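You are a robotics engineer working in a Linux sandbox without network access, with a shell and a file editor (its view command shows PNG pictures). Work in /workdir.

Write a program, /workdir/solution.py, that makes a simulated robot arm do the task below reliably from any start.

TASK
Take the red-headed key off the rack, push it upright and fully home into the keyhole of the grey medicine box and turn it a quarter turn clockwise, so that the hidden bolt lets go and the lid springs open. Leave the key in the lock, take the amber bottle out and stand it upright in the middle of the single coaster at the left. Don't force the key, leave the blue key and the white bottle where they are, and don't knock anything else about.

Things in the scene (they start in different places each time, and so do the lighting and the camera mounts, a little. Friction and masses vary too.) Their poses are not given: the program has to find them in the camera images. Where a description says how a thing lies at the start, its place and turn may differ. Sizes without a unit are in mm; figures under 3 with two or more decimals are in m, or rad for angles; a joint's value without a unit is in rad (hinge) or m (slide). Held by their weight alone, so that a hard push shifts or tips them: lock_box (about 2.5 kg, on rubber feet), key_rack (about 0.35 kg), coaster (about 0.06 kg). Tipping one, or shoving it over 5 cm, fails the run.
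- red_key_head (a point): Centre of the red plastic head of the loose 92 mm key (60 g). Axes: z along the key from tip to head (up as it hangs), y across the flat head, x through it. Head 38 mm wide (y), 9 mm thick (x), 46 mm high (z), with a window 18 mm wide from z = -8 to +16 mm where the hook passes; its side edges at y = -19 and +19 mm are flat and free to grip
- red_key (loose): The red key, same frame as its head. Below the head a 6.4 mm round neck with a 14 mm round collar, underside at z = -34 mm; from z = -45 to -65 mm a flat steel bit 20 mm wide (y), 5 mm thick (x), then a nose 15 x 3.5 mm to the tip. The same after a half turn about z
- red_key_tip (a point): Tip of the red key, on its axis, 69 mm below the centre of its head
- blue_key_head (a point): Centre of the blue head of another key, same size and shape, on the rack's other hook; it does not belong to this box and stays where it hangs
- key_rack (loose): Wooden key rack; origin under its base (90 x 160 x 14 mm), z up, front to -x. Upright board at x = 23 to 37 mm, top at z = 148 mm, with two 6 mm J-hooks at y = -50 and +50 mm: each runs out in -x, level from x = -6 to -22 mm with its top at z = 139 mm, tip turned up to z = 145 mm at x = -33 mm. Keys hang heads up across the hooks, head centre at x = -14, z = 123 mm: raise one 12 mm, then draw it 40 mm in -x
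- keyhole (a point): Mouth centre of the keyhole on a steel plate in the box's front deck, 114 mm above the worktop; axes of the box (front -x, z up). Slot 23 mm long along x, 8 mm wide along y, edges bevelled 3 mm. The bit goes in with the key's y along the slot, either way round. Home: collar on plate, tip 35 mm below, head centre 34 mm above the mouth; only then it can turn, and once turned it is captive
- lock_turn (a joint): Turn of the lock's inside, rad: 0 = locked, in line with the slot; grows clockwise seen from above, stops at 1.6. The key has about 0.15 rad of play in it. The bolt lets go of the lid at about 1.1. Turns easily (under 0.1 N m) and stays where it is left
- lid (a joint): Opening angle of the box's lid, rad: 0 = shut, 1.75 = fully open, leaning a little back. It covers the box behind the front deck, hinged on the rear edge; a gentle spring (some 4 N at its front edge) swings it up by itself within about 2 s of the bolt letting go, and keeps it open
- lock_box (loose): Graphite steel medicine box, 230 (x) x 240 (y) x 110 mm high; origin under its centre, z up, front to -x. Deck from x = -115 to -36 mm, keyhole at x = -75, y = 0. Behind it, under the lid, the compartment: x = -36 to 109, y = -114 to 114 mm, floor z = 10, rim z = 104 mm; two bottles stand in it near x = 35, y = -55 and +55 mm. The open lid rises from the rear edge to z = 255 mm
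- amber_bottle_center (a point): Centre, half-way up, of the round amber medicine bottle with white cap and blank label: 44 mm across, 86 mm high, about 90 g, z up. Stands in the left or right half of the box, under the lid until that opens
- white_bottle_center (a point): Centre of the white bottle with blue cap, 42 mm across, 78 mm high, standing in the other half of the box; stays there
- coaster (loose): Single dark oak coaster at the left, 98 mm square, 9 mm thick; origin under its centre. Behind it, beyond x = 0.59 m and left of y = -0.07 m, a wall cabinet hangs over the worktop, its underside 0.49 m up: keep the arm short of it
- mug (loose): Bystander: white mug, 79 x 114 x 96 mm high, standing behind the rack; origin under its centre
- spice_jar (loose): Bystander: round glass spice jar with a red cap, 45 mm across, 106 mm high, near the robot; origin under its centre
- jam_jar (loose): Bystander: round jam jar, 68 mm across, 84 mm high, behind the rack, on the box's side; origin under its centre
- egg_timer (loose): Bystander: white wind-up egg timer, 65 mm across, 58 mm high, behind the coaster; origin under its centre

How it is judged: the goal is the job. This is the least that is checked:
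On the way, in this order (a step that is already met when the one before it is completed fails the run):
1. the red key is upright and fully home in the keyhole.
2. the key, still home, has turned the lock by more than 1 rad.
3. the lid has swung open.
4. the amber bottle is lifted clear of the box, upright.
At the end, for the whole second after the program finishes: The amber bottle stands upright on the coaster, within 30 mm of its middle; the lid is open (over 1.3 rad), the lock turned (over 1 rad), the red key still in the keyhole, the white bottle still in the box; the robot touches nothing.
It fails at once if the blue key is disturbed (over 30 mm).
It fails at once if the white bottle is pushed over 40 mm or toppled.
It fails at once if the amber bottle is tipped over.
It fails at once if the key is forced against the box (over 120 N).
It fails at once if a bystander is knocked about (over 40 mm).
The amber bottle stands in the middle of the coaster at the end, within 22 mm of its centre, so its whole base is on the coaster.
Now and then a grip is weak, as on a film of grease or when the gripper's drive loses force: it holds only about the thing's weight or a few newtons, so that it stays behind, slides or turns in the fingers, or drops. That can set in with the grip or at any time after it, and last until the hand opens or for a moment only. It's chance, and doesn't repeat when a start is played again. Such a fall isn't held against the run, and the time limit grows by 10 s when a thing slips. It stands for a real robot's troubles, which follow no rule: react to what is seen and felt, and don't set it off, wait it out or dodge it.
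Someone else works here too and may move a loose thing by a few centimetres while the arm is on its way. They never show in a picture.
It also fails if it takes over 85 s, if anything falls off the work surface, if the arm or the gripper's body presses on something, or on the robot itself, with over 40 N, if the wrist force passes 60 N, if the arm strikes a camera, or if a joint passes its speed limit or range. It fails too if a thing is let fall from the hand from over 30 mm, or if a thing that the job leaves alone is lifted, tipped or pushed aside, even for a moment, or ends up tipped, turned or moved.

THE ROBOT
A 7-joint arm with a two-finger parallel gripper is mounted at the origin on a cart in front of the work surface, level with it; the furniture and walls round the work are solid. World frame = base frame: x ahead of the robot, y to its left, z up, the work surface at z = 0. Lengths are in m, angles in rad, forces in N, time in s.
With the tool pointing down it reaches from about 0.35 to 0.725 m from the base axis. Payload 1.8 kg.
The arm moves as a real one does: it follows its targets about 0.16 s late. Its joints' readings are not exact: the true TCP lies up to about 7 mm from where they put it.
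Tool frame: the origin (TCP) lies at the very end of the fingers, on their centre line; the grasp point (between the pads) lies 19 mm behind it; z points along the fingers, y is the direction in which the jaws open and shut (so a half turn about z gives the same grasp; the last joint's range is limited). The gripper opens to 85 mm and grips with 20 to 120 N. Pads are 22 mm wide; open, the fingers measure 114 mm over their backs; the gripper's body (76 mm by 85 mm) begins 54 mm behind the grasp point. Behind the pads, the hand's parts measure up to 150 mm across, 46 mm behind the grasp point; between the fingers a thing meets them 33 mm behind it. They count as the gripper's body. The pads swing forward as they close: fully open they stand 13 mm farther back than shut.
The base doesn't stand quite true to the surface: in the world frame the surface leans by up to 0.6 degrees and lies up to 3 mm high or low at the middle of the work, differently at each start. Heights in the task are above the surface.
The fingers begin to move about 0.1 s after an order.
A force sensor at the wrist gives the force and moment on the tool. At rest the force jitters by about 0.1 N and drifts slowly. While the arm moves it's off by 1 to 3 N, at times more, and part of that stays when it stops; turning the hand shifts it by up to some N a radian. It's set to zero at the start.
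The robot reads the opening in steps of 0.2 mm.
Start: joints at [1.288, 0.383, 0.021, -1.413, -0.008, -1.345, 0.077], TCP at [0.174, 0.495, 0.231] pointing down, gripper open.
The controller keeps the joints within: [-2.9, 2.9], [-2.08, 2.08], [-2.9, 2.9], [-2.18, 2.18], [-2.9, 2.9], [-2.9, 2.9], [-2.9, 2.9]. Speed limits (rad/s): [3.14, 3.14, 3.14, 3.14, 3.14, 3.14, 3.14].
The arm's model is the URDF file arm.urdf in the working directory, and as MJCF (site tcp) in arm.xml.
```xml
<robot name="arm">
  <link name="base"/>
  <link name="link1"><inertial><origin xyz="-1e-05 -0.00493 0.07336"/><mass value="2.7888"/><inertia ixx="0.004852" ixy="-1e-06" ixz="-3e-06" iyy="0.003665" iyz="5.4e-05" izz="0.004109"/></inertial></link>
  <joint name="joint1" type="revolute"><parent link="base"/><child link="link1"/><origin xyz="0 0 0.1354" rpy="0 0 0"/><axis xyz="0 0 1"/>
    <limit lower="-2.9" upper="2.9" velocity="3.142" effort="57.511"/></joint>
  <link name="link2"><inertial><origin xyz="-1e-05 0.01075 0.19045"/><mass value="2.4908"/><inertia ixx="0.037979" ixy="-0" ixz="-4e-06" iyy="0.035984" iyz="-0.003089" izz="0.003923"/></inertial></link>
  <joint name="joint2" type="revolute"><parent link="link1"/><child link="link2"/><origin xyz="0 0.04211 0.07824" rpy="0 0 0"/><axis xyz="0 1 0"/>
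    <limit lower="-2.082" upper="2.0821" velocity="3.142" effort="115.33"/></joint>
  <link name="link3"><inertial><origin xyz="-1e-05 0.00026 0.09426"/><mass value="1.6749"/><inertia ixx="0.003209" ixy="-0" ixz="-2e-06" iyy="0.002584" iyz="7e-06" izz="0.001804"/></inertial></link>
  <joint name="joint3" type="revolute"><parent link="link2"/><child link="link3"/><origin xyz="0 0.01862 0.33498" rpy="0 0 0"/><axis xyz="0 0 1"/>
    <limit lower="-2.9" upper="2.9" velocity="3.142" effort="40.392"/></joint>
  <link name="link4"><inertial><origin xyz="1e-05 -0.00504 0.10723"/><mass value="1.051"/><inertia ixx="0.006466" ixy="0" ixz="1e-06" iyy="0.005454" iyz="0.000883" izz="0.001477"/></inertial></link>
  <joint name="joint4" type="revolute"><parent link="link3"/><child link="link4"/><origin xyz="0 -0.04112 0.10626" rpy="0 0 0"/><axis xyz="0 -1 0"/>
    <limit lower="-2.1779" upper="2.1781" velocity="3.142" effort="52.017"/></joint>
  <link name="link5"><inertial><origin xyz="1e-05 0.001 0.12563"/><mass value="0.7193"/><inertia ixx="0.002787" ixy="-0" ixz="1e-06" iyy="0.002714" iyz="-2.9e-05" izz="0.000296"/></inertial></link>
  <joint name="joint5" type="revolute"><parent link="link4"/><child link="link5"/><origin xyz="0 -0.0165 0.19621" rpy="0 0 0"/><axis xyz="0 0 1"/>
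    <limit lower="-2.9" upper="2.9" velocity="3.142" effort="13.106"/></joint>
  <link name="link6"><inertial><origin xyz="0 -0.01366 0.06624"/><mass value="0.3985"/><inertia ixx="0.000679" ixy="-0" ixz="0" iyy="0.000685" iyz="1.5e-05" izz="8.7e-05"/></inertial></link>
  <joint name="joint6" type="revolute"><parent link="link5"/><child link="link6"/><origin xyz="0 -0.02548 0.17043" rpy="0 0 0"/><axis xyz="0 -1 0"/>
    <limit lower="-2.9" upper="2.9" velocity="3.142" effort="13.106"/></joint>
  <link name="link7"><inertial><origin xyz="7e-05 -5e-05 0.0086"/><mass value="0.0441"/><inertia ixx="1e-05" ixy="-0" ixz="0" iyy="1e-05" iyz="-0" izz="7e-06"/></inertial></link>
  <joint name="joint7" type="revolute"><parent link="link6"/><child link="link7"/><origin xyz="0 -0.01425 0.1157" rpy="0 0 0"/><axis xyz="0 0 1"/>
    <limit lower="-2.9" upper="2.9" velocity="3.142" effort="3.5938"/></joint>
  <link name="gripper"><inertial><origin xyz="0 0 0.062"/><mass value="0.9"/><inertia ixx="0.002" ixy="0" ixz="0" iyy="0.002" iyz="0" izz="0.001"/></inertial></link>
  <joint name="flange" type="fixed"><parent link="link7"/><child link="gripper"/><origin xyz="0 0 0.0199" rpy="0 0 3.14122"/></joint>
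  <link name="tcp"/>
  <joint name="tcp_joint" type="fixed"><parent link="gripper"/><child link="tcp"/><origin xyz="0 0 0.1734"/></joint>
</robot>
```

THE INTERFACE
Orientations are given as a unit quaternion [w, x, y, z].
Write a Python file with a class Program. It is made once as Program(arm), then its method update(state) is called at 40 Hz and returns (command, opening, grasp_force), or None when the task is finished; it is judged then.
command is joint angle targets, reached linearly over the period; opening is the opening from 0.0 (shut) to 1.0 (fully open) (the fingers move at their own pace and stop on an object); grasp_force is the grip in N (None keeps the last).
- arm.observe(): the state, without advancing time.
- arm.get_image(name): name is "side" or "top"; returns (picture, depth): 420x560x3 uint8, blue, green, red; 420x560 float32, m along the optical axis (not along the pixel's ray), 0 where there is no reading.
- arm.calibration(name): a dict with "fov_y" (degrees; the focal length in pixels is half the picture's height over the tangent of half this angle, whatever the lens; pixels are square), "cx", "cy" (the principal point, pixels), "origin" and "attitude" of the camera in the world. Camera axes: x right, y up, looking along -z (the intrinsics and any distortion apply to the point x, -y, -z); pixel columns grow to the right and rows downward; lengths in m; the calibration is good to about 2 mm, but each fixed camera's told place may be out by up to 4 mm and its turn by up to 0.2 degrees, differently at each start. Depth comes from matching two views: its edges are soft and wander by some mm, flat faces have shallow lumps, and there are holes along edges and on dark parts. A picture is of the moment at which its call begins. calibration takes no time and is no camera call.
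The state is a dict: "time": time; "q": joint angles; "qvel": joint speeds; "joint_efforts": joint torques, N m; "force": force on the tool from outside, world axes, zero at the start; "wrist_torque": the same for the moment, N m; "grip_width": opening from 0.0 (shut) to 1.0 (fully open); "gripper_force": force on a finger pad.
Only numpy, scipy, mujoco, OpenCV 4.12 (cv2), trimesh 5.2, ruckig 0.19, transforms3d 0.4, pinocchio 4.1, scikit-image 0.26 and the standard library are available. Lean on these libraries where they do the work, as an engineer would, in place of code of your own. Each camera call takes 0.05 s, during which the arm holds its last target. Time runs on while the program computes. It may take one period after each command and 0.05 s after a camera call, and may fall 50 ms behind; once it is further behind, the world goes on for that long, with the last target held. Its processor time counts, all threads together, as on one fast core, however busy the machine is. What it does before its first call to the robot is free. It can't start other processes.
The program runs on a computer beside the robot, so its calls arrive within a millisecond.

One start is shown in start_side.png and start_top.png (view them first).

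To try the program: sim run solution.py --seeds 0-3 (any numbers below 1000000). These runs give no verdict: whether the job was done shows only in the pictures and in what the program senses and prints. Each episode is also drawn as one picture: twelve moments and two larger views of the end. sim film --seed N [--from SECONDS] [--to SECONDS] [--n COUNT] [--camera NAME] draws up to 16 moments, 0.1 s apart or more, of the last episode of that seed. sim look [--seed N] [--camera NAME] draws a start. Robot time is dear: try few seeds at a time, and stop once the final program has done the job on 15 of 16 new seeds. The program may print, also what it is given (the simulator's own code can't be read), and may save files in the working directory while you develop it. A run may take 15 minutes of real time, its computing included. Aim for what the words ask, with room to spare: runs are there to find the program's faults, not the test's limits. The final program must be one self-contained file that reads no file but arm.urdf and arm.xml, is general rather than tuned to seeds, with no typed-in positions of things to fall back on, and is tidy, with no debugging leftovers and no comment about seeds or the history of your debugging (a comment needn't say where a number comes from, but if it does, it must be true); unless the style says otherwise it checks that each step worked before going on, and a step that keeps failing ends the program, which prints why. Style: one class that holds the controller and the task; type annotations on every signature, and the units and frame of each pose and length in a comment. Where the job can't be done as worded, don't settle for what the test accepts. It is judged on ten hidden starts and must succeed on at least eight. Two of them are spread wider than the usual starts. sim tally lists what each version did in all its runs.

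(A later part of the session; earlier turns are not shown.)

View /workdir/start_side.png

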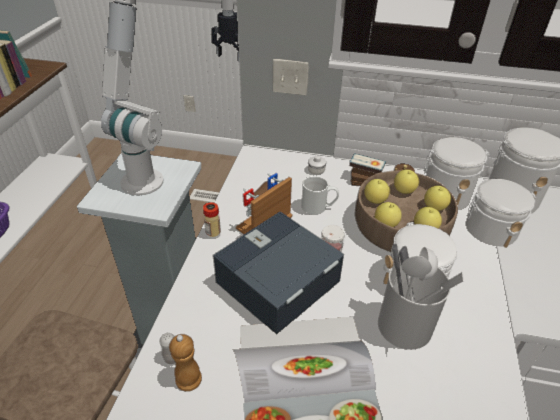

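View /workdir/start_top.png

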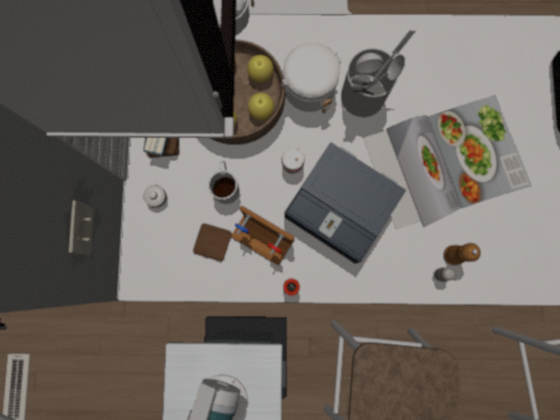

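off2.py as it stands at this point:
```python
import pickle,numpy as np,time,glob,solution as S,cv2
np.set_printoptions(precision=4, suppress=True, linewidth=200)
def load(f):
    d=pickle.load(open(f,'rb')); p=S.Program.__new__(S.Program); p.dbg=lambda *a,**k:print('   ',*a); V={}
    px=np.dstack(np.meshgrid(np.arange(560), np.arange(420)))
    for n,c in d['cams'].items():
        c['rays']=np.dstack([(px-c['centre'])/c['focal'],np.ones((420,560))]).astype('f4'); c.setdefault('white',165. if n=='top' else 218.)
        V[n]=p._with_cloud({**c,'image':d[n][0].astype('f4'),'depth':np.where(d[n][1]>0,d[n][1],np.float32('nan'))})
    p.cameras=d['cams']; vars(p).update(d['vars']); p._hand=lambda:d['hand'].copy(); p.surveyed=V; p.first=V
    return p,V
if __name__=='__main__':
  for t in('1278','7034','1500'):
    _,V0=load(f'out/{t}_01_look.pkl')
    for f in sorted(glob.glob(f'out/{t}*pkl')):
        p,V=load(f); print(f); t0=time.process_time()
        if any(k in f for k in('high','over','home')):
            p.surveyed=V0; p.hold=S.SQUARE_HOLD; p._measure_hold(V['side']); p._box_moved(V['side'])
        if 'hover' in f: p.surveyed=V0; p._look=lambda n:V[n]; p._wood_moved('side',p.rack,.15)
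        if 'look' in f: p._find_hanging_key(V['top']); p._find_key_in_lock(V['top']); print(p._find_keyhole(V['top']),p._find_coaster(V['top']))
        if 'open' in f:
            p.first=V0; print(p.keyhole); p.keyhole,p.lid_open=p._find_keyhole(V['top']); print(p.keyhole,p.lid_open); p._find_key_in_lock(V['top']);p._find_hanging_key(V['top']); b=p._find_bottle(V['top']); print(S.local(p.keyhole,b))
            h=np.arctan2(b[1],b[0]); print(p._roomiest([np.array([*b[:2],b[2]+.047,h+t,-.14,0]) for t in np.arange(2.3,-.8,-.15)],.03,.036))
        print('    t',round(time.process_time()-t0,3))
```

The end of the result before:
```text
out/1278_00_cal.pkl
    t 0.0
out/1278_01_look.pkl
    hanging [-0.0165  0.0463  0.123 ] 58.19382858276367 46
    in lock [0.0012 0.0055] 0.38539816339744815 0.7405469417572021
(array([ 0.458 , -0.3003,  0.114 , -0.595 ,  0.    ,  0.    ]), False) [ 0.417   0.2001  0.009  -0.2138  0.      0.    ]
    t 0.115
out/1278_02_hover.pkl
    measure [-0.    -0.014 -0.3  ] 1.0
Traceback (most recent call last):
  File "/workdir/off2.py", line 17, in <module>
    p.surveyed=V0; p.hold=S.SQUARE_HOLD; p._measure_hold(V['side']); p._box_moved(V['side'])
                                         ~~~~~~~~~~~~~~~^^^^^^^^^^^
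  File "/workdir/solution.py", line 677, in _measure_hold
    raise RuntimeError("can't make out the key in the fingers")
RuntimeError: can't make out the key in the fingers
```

```bash
cd /workdir; sed -i "s/('high','over','home')/('high','_over','home')/" off2.py; python3 off2.py
```

```text
out/1278_00_cal.pkl
    t 0.0
out/1278_01_look.pkl
    hanging [-0.0165  0.0463  0.123 ] 58.19382858276367 46
    in lock [0.0012 0.0055] 0.38539816339744815 0.7405469417572021
(array([ 0.458 , -0.3003,  0.114 , -0.595 ,  0.    ,  0.    ]), False) [ 0.417   0.2001  0.009  -0.2138  0.      0.    ]
    t 0.111
out/1278_02_hover.pkl
    wood changed 0
    t 0.024
out/1278_03_grip.pkl
    t 0.0
out/1278_04_high.pkl
    measure [ 0.0043  0.0098 -0.033 ] 0.17167030011095494
    box gone 0
    t 0.035
out/1278_05_over.pkl
    measure [ 0.0053  0.0093 -0.0683] 0.1808466482498559
    box gone 0
    t 0.042
out/1278_06_home.pkl
    measure [ 0.0037  0.0102 -0.0513] 0.1122462626760769
    box gone 0
    t 0.034
out/1278_07_turned.pkl
    t 0.0
out/1278_08_open.pkl
[ 0.458  -0.3005  0.114  -0.5906  0.      0.    ]
[ 0.4579 -0.3007  0.114  -0.5888  0.      0.    ] True
    in lock [ 0.002 -0.002] 1.5853981633974483 45.88091278076172
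    hanging [-0.0075 -0.0538  0.123 ] 8.776875495910645 0
    cap 0.01 [ 0.5221 -0.4083] [0.0262 0.0294]
[ 0.1164 -0.0539 -0.104 ]
    room [ 3.  0.  2.  2.  2.  4.  4.  5.  7.  5.  5.  4.  2.  1.  2.  4.  4.  5.  7. 10. 10.] 19
[ 0.5248 -0.4102  0.057  -1.2135 -0.14    0.    ]
    t 0.175
out/7034_00_cal.pkl
    t 0.0
out/7034_01_look.pkl
    hanging [-0.0154  0.0466  0.123 ] 58.300941467285156 48
    in lock [-0.0012  0.0045] 1.5853981633974483 0.25818562507629395
(array([ 0.3909, -0.3532,  0.114 , -0.1735,  0.    ,  0.    ]), False) [ 0.4662  0.1541  0.009  -0.4635  0.      0.    ]
    t 0.106
out/7034_02_hover.pkl
    wood changed 0
    t 0.025
out/7034_03_grip.pkl
    t 0.0
out/7034_04_high.pkl
    measure [ 0.003   0.0086 -0.1188] 0.19941275513725737
    box gone 0
    t 0.038
out/7034_05_over.pkl
    measure [ 0.0054  0.0085 -0.05  ] 0.1276139530326214
    box gone 0
    t 0.034
out/7034_06_home.pkl
    measure [ 0.0055  0.0088 -0.0504] 0.12661751587724723
    box gone 0
    t 0.035
out/1500_00_cal.pkl
    t 0.0
out/1500_01_look.pkl
    hanging [-0.0157 -0.0511  0.123 ] 61.493228912353516 44
    in lock [0.0047 0.0033] 0.7853981633974483 1.1314165592193604
(array([ 0.4402, -0.3239,  0.114 , -0.5578,  0.    ,  0.    ]), False) [ 0.4609  0.2074  0.009  -0.1195  0.      0.    ]
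    t 0.105
out/1500_02_hover.pkl
    wood changed 0
    t 0.024
out/1500_03_grip.pkl
    t 0.0
out/1500_04_high.pkl
    measure [ 0.0034  0.0097 -0.0271] 0.16800867719264714
    box gone 0
    t 0.033
out/1500_05_over.pkl
    measure [ 0.0044  0.0099 -0.0486] 0.15953434182322973
    box gone 0
    t 0.033
out/1500_06_home.pkl
    measure [ 0.0043  0.01   -0.0344] 0.1072281882144208
    box gone 0
    t 0.035
out/1500_07_turned.pkl
    t 0.0
out/1500_08_open.pkl
[ 0.4402 -0.3238  0.114  -0.5566  0.      0.    ]
[ 0.4401 -0.3241  0.114  -0.5543  0.      0.    ] True
    in lock [-0.0005 -0.0007] 1.5853981633974483 50.297019958496094
    hanging [-0.0252  0.0441  0.123 ] 4.243129730224609 0
    cap 0.01 [ 0.5112 -0.4264] [0.0269 0.0271]
[ 0.1186 -0.0527 -0.104 ]
    room [ 1.  3.  1.  1.  1.  3.  4.  5.  5.  5.  5.  3.  3.  3.  4.  5.  5.  7. 10. 10. 12.] 20
[ 0.5132 -0.4313  0.057  -1.399  -0.14    0.    ]
    t 0.172
```

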